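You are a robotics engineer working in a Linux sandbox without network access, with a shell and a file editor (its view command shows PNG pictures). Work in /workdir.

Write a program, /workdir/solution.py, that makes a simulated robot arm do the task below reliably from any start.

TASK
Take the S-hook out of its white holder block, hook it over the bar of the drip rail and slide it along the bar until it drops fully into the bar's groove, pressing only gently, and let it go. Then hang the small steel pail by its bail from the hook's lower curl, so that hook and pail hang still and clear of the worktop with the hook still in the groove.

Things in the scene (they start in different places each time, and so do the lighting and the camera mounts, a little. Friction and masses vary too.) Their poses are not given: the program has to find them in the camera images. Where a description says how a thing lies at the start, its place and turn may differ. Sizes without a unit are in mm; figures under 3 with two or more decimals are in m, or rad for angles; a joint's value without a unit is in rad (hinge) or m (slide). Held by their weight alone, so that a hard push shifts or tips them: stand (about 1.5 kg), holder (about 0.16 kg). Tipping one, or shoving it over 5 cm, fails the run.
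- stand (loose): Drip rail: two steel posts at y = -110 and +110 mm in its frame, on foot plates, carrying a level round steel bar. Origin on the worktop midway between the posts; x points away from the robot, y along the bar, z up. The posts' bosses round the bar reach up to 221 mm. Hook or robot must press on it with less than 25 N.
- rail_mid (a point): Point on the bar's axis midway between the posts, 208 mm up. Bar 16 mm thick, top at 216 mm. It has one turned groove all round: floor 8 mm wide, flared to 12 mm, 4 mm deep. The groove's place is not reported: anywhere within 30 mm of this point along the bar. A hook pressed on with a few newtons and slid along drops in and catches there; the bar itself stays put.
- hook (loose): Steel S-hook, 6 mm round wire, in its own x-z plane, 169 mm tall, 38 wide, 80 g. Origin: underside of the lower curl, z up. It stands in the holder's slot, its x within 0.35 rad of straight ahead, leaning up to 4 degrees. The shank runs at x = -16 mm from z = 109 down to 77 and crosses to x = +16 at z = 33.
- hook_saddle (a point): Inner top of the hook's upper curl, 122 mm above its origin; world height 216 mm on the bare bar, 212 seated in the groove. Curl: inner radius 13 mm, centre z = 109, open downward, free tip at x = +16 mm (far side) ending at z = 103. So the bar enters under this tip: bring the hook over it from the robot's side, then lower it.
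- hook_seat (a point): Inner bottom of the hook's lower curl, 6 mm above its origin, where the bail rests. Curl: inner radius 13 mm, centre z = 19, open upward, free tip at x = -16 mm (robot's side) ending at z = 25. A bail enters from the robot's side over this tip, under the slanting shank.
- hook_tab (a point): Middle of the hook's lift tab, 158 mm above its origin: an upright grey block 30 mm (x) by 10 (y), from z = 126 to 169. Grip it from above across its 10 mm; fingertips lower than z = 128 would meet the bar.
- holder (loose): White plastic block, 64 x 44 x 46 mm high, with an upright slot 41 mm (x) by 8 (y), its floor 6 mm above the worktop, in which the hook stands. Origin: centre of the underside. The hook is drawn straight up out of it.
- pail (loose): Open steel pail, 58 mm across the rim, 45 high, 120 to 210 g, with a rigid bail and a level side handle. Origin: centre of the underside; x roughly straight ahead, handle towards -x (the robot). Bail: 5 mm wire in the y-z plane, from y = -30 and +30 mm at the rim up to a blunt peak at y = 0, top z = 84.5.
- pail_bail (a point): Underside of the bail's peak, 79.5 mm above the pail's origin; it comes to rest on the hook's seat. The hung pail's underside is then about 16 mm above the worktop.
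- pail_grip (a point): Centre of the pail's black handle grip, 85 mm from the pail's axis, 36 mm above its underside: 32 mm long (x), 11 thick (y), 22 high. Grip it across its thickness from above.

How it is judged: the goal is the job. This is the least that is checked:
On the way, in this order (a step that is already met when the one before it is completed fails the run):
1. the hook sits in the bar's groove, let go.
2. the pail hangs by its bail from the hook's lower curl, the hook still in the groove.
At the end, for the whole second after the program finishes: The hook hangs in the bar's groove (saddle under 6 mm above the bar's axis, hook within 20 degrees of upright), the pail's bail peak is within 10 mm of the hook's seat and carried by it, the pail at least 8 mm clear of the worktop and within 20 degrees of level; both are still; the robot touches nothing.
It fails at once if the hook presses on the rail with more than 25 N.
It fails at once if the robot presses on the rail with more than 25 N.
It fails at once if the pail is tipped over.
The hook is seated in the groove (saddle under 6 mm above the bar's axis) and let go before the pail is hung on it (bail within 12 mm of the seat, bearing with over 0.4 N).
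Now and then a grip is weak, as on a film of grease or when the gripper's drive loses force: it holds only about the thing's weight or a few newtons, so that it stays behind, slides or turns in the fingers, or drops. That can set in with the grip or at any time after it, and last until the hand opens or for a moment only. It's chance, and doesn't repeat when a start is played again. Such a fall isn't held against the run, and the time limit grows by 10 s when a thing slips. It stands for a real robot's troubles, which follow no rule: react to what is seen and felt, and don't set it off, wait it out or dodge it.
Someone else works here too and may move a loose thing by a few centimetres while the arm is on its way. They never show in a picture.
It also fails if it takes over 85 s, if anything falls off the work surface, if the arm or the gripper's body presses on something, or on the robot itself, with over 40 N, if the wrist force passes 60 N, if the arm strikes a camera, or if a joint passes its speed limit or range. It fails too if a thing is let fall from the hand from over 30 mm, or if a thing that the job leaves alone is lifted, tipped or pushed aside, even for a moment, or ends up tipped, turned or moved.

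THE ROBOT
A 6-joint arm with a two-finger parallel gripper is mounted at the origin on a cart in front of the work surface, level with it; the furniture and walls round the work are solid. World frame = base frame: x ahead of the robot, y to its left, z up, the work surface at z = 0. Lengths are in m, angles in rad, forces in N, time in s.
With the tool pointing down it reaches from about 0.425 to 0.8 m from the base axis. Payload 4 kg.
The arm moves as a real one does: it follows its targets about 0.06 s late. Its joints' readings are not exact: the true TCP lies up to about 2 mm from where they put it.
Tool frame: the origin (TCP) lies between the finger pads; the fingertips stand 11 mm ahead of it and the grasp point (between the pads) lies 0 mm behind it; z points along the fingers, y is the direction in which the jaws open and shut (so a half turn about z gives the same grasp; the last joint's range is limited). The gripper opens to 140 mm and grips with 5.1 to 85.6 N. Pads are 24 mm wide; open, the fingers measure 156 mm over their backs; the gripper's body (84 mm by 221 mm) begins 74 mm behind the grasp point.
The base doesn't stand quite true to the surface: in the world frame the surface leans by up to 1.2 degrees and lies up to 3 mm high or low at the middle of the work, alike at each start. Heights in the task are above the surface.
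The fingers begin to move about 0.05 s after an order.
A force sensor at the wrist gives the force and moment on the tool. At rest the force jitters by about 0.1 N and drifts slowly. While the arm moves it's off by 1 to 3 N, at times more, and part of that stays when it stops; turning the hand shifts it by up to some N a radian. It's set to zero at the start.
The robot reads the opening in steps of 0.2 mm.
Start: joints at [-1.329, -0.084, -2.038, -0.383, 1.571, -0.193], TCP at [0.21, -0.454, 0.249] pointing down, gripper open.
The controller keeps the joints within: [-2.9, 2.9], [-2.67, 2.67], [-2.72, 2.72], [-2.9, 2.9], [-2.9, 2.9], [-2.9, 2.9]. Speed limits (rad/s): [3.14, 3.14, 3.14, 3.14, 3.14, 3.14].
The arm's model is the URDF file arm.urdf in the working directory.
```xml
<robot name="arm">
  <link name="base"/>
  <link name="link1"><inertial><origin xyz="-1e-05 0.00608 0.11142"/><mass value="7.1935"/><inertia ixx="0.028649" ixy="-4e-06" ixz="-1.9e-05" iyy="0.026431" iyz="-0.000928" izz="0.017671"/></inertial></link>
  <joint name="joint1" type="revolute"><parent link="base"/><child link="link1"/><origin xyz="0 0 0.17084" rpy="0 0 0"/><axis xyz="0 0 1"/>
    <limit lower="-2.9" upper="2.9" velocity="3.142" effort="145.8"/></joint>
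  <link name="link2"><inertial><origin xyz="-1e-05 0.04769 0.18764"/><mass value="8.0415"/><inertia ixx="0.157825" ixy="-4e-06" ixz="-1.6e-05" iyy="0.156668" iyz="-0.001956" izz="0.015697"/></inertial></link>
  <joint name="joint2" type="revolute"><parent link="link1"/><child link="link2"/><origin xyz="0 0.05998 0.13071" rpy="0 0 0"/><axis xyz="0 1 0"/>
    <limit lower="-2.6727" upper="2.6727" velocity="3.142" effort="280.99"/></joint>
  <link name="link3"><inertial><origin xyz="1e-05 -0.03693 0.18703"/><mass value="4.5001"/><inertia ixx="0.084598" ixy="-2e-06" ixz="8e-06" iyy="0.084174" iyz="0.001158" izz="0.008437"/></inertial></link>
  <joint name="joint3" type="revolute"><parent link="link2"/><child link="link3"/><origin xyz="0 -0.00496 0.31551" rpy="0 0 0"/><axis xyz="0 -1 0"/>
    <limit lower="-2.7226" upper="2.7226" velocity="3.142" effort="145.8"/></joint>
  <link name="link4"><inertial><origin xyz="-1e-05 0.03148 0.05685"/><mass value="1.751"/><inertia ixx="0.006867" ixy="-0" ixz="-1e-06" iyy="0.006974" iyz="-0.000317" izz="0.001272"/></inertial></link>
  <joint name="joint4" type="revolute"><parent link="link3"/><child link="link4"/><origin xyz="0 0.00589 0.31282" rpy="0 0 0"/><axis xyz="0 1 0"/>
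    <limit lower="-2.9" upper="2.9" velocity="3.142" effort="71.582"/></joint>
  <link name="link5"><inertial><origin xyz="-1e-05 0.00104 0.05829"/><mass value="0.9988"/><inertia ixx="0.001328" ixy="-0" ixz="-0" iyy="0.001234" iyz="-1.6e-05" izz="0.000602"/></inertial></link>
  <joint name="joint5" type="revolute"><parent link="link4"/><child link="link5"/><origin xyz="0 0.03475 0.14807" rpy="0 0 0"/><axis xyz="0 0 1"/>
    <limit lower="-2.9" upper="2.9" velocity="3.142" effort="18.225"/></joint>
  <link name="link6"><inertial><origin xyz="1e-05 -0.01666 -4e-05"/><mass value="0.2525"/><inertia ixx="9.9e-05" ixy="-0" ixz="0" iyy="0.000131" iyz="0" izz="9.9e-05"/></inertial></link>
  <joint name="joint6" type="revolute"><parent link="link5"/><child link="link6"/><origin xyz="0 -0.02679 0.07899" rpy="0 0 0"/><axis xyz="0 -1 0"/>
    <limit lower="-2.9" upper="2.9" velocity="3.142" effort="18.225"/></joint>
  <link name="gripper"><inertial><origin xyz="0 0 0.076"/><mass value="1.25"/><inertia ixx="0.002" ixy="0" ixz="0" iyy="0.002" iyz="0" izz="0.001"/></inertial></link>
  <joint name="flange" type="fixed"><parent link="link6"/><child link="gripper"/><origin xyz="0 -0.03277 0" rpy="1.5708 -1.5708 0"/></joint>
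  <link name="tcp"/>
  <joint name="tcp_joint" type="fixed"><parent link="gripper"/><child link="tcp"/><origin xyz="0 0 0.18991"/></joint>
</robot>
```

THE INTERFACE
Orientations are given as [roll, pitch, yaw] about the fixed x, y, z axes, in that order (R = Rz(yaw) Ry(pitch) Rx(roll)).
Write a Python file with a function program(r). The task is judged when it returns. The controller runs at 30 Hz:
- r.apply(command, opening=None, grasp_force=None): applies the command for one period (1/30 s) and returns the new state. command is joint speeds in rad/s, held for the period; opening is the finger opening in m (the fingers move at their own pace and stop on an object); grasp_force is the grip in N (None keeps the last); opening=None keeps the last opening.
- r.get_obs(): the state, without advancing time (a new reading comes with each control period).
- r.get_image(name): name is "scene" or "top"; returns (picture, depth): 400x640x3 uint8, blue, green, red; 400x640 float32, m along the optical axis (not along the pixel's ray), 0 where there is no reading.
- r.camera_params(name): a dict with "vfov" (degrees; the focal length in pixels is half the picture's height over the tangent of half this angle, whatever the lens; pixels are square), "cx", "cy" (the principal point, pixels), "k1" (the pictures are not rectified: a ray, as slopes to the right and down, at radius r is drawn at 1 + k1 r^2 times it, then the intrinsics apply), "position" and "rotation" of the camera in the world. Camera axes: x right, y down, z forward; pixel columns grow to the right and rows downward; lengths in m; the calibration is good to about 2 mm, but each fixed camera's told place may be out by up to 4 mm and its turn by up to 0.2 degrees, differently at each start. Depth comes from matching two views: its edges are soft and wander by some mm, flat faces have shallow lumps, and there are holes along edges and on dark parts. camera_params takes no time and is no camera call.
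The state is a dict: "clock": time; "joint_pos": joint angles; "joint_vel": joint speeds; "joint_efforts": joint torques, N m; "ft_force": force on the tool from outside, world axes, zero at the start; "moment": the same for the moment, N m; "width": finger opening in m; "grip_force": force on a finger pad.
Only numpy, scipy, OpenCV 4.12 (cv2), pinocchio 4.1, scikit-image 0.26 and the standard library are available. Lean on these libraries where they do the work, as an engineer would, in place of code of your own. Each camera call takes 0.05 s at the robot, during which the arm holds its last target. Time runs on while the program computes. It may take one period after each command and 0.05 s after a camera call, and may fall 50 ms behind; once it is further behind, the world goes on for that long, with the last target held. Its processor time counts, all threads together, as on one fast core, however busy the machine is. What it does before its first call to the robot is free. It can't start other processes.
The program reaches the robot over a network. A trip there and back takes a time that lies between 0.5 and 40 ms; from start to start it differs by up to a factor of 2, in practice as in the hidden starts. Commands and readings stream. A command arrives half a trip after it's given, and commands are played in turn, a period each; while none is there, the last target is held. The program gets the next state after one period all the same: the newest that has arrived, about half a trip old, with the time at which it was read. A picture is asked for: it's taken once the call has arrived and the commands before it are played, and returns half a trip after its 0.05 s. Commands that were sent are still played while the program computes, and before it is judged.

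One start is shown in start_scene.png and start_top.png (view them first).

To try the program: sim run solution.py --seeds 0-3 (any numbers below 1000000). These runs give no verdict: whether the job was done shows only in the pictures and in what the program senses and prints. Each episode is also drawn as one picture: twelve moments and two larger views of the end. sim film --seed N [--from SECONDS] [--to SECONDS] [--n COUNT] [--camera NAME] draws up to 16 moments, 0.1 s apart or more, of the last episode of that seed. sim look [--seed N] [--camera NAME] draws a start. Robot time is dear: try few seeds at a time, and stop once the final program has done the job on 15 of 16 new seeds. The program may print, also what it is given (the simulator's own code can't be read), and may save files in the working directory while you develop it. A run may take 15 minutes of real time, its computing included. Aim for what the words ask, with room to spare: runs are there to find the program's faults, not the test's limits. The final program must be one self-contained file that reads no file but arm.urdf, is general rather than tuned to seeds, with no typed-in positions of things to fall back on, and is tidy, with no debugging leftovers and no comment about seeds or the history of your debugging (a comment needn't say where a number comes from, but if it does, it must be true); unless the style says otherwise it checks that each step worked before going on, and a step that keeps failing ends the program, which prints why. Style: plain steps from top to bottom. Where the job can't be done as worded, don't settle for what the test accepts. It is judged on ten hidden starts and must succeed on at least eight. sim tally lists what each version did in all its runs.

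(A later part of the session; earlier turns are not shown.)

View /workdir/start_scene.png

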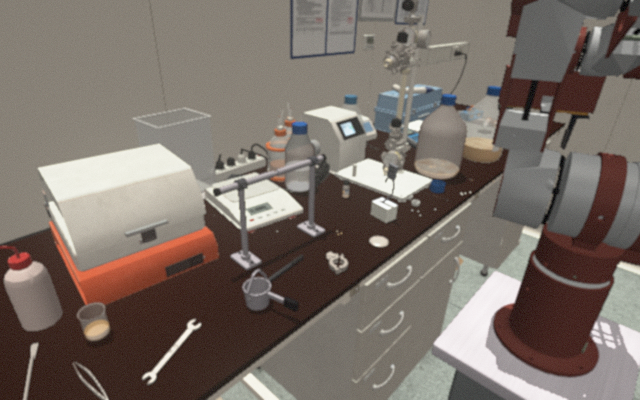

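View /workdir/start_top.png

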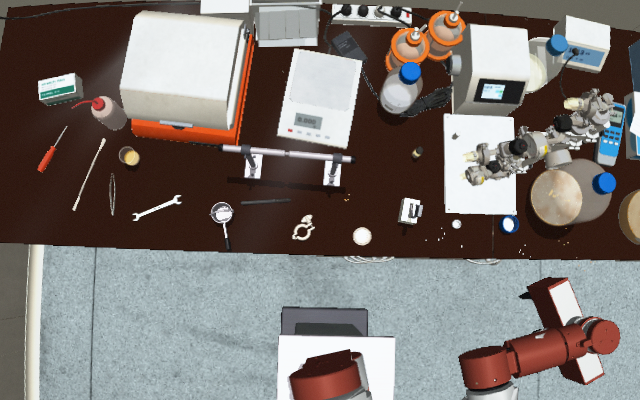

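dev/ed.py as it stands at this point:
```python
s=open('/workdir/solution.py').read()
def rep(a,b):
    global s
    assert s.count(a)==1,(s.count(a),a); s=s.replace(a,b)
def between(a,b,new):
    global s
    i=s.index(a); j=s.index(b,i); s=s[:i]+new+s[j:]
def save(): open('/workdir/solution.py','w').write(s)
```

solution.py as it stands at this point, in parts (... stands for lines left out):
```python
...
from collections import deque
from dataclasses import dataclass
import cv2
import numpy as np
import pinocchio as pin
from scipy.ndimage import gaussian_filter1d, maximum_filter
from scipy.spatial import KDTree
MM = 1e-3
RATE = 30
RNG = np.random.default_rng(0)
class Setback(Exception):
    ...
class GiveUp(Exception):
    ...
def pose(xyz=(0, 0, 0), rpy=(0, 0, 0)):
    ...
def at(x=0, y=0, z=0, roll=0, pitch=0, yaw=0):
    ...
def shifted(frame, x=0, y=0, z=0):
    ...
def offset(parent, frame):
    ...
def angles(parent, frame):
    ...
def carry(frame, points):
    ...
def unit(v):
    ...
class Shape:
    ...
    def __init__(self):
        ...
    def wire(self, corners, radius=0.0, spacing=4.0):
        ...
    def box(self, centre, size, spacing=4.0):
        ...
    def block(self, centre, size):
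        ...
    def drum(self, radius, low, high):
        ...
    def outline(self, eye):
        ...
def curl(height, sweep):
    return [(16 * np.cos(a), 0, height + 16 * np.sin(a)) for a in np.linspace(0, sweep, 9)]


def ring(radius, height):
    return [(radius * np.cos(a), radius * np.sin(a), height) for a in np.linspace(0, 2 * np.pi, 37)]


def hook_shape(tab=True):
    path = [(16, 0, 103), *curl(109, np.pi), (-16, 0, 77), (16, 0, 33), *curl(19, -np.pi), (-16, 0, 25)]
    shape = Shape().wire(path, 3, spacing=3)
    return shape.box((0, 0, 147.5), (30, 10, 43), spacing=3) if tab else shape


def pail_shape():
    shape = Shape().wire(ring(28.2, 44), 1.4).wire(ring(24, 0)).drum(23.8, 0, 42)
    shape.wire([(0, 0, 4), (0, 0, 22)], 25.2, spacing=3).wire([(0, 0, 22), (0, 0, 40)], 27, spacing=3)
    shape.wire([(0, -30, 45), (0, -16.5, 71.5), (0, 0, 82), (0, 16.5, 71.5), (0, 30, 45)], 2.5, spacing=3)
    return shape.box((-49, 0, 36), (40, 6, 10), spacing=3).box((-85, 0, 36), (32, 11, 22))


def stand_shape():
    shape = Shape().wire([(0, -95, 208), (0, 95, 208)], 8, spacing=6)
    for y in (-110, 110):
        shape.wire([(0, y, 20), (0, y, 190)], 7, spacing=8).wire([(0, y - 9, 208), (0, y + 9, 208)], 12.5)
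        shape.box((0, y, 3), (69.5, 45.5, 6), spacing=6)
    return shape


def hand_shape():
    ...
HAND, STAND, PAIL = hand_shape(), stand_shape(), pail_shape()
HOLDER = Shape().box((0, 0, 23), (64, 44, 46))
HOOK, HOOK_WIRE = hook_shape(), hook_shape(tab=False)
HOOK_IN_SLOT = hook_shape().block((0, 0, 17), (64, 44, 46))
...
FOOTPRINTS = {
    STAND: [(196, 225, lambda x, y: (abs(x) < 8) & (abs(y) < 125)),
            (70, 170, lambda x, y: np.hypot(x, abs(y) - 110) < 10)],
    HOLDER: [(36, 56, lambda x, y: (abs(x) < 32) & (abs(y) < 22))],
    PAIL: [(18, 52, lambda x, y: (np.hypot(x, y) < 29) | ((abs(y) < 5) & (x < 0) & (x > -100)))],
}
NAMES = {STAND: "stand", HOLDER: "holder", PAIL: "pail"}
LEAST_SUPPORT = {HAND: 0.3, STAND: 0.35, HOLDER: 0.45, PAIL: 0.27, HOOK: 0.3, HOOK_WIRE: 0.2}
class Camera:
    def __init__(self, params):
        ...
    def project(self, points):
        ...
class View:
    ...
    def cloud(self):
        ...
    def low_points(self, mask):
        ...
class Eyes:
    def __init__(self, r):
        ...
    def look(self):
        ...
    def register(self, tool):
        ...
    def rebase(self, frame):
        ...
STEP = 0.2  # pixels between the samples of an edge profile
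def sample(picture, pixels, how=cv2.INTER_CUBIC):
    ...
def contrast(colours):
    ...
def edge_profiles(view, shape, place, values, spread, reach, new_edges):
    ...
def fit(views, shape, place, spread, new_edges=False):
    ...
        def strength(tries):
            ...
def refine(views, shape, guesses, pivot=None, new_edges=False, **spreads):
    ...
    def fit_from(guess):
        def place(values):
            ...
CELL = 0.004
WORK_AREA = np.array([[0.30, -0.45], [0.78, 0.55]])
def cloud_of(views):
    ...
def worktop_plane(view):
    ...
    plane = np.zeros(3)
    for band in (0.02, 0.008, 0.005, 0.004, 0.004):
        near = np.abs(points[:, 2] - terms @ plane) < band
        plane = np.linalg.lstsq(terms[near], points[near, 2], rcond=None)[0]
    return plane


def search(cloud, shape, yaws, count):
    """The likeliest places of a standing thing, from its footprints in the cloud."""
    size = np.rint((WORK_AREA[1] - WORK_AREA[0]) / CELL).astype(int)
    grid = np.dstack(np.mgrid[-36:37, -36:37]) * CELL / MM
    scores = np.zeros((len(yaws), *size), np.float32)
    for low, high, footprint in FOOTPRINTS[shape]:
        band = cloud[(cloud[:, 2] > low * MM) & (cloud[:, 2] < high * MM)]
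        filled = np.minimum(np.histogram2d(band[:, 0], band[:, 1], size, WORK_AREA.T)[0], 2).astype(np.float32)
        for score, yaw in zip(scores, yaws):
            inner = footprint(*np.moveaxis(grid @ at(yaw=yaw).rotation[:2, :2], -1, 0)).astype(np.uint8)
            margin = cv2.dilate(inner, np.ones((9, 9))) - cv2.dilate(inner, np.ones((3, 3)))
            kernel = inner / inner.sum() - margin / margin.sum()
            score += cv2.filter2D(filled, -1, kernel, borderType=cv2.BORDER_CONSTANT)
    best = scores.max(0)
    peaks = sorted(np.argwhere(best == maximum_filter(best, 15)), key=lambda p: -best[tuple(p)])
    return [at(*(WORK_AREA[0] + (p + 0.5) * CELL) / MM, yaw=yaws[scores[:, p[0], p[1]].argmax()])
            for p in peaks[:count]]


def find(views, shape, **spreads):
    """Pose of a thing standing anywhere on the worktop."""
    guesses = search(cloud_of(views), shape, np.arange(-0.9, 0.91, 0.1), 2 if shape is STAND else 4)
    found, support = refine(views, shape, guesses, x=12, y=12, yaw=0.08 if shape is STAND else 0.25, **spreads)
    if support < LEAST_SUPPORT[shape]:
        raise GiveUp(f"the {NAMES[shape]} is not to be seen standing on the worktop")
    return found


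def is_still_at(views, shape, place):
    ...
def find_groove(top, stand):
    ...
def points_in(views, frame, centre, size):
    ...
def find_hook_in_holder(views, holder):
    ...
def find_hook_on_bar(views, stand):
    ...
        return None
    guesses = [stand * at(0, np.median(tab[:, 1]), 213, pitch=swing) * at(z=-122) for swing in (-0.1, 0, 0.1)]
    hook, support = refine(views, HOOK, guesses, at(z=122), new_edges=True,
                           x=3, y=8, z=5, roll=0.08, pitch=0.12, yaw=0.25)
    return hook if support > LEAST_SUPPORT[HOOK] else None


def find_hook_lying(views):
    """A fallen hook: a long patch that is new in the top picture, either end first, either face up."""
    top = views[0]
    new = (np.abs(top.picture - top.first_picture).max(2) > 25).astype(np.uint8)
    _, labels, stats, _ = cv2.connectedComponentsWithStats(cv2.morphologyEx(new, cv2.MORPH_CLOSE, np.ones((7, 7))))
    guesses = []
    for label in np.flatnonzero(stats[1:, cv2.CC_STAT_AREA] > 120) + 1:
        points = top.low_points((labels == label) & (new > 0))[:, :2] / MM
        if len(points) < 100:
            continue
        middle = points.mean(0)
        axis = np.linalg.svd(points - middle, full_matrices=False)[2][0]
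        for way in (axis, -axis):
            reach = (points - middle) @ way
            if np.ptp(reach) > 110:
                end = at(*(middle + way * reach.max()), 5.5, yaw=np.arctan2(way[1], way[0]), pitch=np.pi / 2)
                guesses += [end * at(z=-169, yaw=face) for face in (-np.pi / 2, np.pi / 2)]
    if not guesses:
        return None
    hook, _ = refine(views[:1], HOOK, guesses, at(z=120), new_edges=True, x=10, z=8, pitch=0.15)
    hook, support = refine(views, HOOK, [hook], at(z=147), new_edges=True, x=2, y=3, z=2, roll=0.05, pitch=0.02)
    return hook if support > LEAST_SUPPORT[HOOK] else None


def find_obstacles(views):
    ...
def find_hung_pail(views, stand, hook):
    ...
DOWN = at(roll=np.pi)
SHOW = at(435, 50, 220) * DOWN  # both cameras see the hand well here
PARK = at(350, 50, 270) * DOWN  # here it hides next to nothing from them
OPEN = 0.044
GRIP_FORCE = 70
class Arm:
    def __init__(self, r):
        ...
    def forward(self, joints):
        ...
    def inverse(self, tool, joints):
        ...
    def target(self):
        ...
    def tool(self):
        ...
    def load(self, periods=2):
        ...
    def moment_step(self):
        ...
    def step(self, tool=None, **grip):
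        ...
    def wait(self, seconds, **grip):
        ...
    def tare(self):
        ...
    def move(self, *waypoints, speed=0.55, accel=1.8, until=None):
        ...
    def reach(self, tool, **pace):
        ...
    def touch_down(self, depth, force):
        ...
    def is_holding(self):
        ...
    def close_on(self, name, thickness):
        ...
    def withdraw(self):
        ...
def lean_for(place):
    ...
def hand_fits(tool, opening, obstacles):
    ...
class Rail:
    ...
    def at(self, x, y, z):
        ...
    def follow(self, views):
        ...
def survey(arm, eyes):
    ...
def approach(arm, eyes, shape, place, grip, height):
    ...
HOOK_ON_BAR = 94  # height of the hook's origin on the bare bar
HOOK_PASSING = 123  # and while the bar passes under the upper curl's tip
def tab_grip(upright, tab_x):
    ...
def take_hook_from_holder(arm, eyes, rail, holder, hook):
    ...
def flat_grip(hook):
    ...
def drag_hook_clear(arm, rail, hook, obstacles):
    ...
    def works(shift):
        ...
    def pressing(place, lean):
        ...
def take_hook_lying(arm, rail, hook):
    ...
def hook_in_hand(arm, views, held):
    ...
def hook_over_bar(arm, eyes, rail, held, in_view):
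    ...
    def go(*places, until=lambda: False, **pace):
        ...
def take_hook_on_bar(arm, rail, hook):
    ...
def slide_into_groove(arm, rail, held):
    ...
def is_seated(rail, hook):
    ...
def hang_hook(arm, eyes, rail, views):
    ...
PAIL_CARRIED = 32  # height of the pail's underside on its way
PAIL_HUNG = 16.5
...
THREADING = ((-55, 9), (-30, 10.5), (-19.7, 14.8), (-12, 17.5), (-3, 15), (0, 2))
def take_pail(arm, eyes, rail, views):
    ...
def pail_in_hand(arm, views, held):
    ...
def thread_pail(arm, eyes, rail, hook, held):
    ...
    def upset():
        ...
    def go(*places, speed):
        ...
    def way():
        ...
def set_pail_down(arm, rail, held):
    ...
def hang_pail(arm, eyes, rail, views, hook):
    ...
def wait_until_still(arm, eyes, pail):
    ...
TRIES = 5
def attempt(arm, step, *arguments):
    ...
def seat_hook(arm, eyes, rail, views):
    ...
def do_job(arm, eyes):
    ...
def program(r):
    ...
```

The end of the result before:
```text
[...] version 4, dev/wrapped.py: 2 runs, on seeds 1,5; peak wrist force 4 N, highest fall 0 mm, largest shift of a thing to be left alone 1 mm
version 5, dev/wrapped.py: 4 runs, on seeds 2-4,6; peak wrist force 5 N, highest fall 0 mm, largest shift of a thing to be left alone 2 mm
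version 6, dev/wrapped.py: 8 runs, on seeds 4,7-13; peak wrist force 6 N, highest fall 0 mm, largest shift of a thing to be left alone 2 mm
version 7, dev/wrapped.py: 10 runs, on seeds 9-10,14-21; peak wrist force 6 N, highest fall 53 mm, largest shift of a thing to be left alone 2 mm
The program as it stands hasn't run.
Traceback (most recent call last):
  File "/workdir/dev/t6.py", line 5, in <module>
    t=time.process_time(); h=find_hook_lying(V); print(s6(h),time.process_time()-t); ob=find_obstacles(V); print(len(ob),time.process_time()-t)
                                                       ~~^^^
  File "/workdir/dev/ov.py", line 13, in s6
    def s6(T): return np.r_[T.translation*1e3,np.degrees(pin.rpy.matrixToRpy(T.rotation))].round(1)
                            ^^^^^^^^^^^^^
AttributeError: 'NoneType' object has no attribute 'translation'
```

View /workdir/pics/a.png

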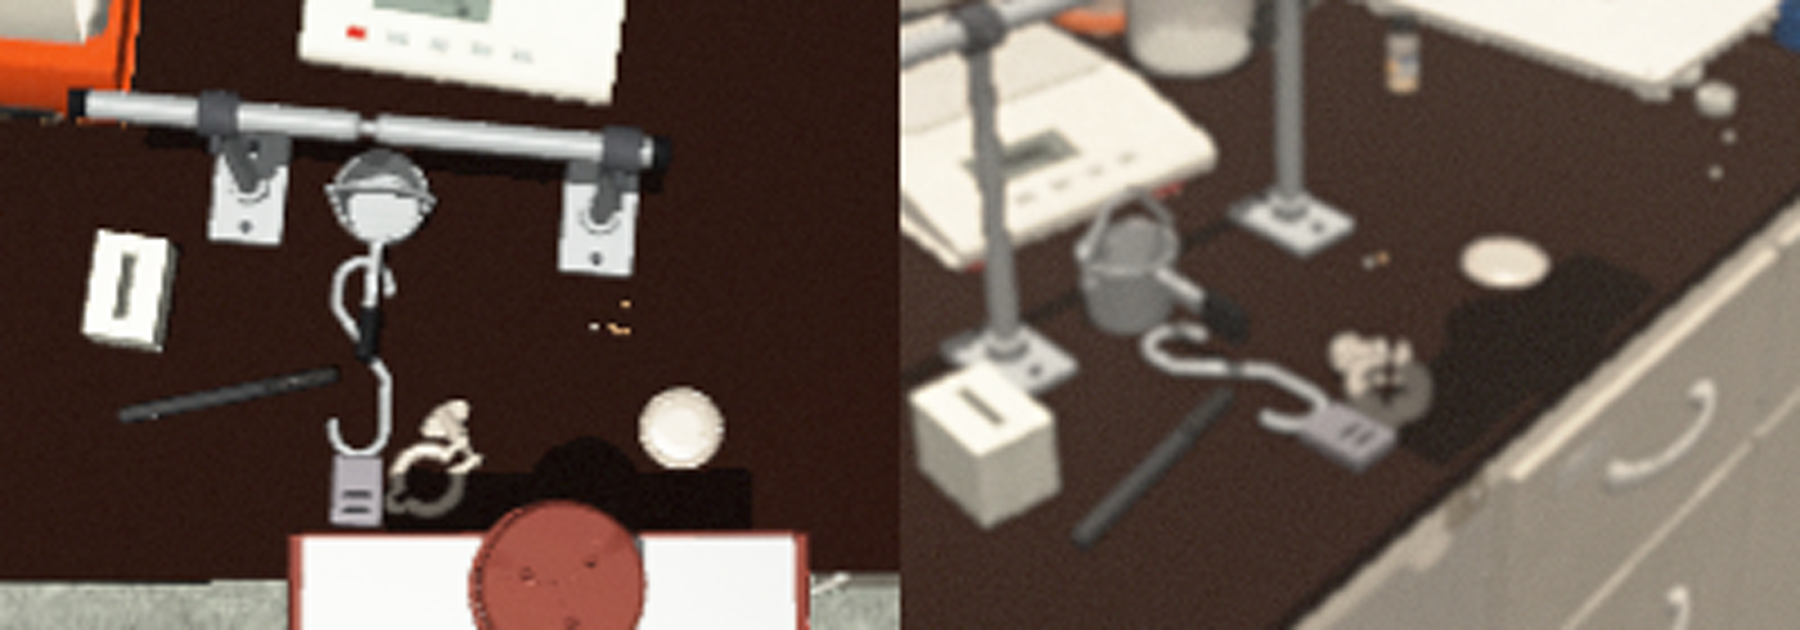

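```bash
cd /workdir/dev; python3 - <<'E'
from ed import *
import ed
rep('''def hook_shape(tab=True):
    path = [(16, 0, 103), *curl(109, np.pi), (-16, 0, 77), (16, 0, 33), *curl(19, -np.pi), (-16, 0, 25)]
    shape = Shape().wire(path, 3, spacing=3)
''','''HOOK_PATH = [(16, 0, 103), *curl(109, np.pi), (-16, 0, 77), (16, 0, 33), *curl(19, -np.pi), (-16, 0, 25)]


def hook_shape(tab=True):
    shape = Shape().wire(HOOK_PATH, 3, spacing=3)
''')
rep('''def stand_shape''','''def lying_footprint(face):
    """What the hook covers lying on one face or the other, its middle at 0 and its tab along x."""
    drawing = np.zeros((500, 500), np.uint8)
    cv2.polylines(drawing, [np.int32(np.array(HOOK_PATH)[:, ::2] + (250, 165))], False, 1, 7)
    cv2.rectangle(drawing, (235, 291), (265, 334), 1, cv2.FILLED)
    return [(0, 10, lambda x, y: drawing[np.int32(250 + x), np.int32(250 + face * y)])]


def stand_shape''')
rep("def search(cloud, shape, yaws, count):","def search(cloud, footprints, yaws, count):")
rep("likeliest places of a standing thing","likeliest places of a thing")
rep("in FOOTPRINTS[shape]:","in footprints:")
rep("search(cloud_of(views), shape,","search(cloud_of(views), FOOTPRINTS[shape],")
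between('def find_hook_lying','    hook, support = refine(views, HOOK, [hook]','''def find_hook_lying(views):
    """A fallen hook, among what is new in the top picture."""
    top = views[0]
    new = top.low_points(np.abs(top.picture - top.first_picture).max(2) > 25)
    guesses = [place * at(z=5.5, pitch=np.pi / 2) * at(z=-85, yaw=face * np.pi / 2) for face in (-1, 1)
               for place in search(new, lying_footprint(face), np.arange(-np.pi, np.pi, 0.15), 2)]
    hook, _ = refine([top], HOOK, guesses, at(z=85), new_edges=True, x=6, z=6, pitch=0.12)
''')
save()
E
OMP_NUM_THREADS=1 python3 t6.py
```

View /workdir/pics/a.png

```text
[571.2 143.8   4.2 -89.6   0.   88. ] 0.39228141500000013
18358 0.600267445
[418.3 149.2  11.  180.    0.   -2. ] False
560 0 -0.13 1 [ 0.242  0.435 -1.538  0.258  0.383 -0.874] j4 [0.394 0.16  0.465] toolz [-0.    -0.955 -0.296] [ -5.3  37.7 104.5  17.2   0.    7.4] 2.3 12 [2.57  1.571 1.832]
560 0 -0.13 1 [ 0.242  0.435 -1.538  0.258  0.383 -0.874] j4 [0.394 0.16  0.465] toolz [-0.    -0.955 -0.296] [ -5.3  37.7 104.5  17.2   0.    7.4] 2.4 15 [2.57  1.571 1.953]
560 0 -0.13 -1 [-0.615  0.312 -1.604  0.498  2.681  0.673] j4 [ 0.355 -0.176  0.496] toolz [ 0.246  0.923 -0.296] [ -5.3 -43.7 104.5 -17.2  -0.   -7.4] 2.3 12 [2.57  2.681 1.309]
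560 0 -0.13 -1 [-0.615  0.312 -1.604  0.498  2.681  0.673] j4 [ 0.355 -0.176  0.496] toolz [ 0.246  0.923 -0.296] [ -5.3 -43.7 104.5 -17.2  -0.   -7.4] 2.4 12 [2.57  2.681 1.953]
560 0 0.13 1 [ 0.255  0.464 -2.095 -1.005  0.3   -1.588] j4 [0.288 0.138 0.322] toolz [ 0.246 -0.923 -0.296] [ -5.3  37.7 104.5  17.2   0.    7.4] 2.3 12 [2.57  1.571 1.832]
560 0 0.13 1 [ 0.255  0.464 -2.095 -1.005  0.3   -1.588] j4 [0.288 0.138 0.322] toolz [ 0.246 -0.923 -0.296] [ -5.3  37.7 104.5  17.2   0.    7.4] 2.4 15 [2.57  1.571 1.953]
560 0 0.13 -1 [-0.566  0.604 -1.089  0.925  2.509  0.435] j4 [ 0.446 -0.211  0.523] toolz [ 0.     0.955 -0.296] [ -5.3 -43.7 104.5 -17.2  -0.   -7.4] 2.3 12 [2.57  2.509 1.309]
560 0 0.13 -1 [-0.566  0.604 -1.089  0.925  2.509  0.435] j4 [ 0.446 -0.211  0.523] toolz [ 0.     0.955 -0.296] [ -5.3 -43.7 104.5 -17.2  -0.   -7.4] 2.4 12 [2.57  2.509 1.953]
560 190 0.13 1 [ 0.551  0.592 -1.246  0.48   0.415 -0.778] j4 [0.375 0.302 0.481] toolz [ 0.246 -0.923 -0.296] [ -5.3  37.7 104.5  17.2   0.    7.4] 2.3 12 [2.57  1.571 1.328]
560 190 0.13 1 [ 0.551  0.592 -1.246  0.48   0.415 -0.778] j4 [0.375 0.302 0.481] toolz [ 0.246 -0.923 -0.296] [ -5.3  37.7 104.5  17.2   0.    7.4] 2.4 15 [2.57  1.571 1.953]
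560 190 0.13 -1 [-0.265  0.311 -1.686  0.277  2.744  0.828] j4 [ 0.384 -0.041  0.473] toolz [ 0.     0.955 -0.296] [ -5.3 -43.7 104.5 -17.2  -0.   -7.4] 2.3 12 [2.57  2.744 1.813]
560 190 0.13 -1 [-0.265  0.311 -1.686  0.277  2.744  0.828] j4 [ 0.384 -0.041  0.473] toolz [ 0.     0.955 -0.296] [ -5.3 -43.7 104.5 -17.2  -0.   -7.4] 2.4 12 [2.57  2.744 1.953]
560 190 -0.13 1 a pose is out of the arm's reach [ 0.526  1.088 -0.245  1.257  0.598 -0.471]
560 190 -0.13 1 a pose is out of the arm's reach [ 0.526  1.088 -0.245  1.257  0.598 -0.471]
560 190 -0.13 -1 [-0.282  0.295 -2.263 -0.915  2.841  1.496] j4 [ 0.271 -0.015  0.342] toolz [ 0.246  0.923 -0.296] [ -5.3 -43.7 104.5 -17.2  -0.   -7.4] 2.4 12 [2.57  2.841 1.813]
560 190 -0.13 -1 [-0.282  0.295 -2.263 -0.915  2.841  1.496] j4 [ 0.271 -0.015  0.342] toolz [ 0.246  0.923 -0.296] [ -5.3 -43.7 104.5 -17.2  -0.   -7.4] 2.4 12 [2.57  2.841 1.953]
650 0 0.13 1 [ 0.219  0.708 -1.764 -1.034  0.303 -1.71 ] j4 [0.377 0.146 0.296] toolz [ 0.246 -0.923 -0.296] [ -5.3  37.7 104.5  17.2   0.    7.4] 2.3 12 [2.447 1.571 1.801]
650 0 0.13 1 [ 0.219  0.708 -1.764 -1.034  0.303 -1.71 ] j4 [0.377 0.146 0.296] toolz [ 0.246 -0.923 -0.296] [ -5.3  37.7 104.5  17.2   0.    7.4] 2.4 15 [2.447 1.571 1.952]
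650 0 0.13 -1 a pose is out of the arm's reach [-0.535  1.096 -0.203  1.298  2.536  0.463]
650 0 0.13 -1 a pose is out of the arm's reach [-0.535  1.096 -0.203  1.298  2.536  0.463]
650 190 -0.13 1 a pose is out of the arm's reach [ 0.495  0.855 -0.582  0.911  0.661 -0.677]
650 190 -0.13 1 a pose is out of the arm's reach [ 0.495  0.855 -0.582  0.911  0.661 -0.677]
650 190 -0.13 -1 [-0.239  0.582 -1.939 -1.018  2.841  1.642] j4 [ 0.36  -0.025  0.311] toolz [ 0.246  0.923 -0.296] [ -5.3 -43.7 104.5 -17.2  -0.   -7.4] 2.3 12 [2.447 2.842 1.787]
650 190 -0.13 -1 [-0.239  0.582 -1.939 -1.018  2.841  1.642] j4 [ 0.36  -0.025  0.311] toolz [ 0.246  0.923 -0.296] [ -5.3 -43.7 104.5 -17.2  -0.   -7.4] 2.4 12 [2.447 2.842 1.952]
600 80 0 1 [ 0.358  0.557 -1.371  0.273  0.375 -0.906] j4 [0.409 0.218 0.46 ] toolz [ 0.124 -0.947 -0.296] [ -5.3  37.7 104.5  17.2   0.    7.4] 2.3 12 [2.457 1.571 1.609]
600 80 0 1 [ 0.358  0.557 -1.371  0.273  0.375 -0.906] j4 [0.409 0.218 0.46 ] toolz [ 0.124 -0.947 -0.296] [ -5.3  37.7 104.5  17.2   0.    7.4] 2.4 15 [2.457 1.571 1.952]
600 80 0 -1 [-0.438  0.413 -1.501  0.432  2.715  0.748] j4 [ 0.407 -0.124  0.485] toolz [ 0.124  0.947 -0.296] [ -5.3 -43.7 104.5 -17.2  -0.   -7.4] 2.3 12 [2.457 2.715 1.532]
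600 80 0 -1 [-0.438  0.413 -1.501  0.432  2.715  0.748] j4 [ 0.407 -0.124  0.485] toolz [ 0.124  0.947 -0.296] [ -5.3 -43.7 104.5 -17.2  -0.   -7.4] 2.4 12 [2.457 2.715 1.952]
```

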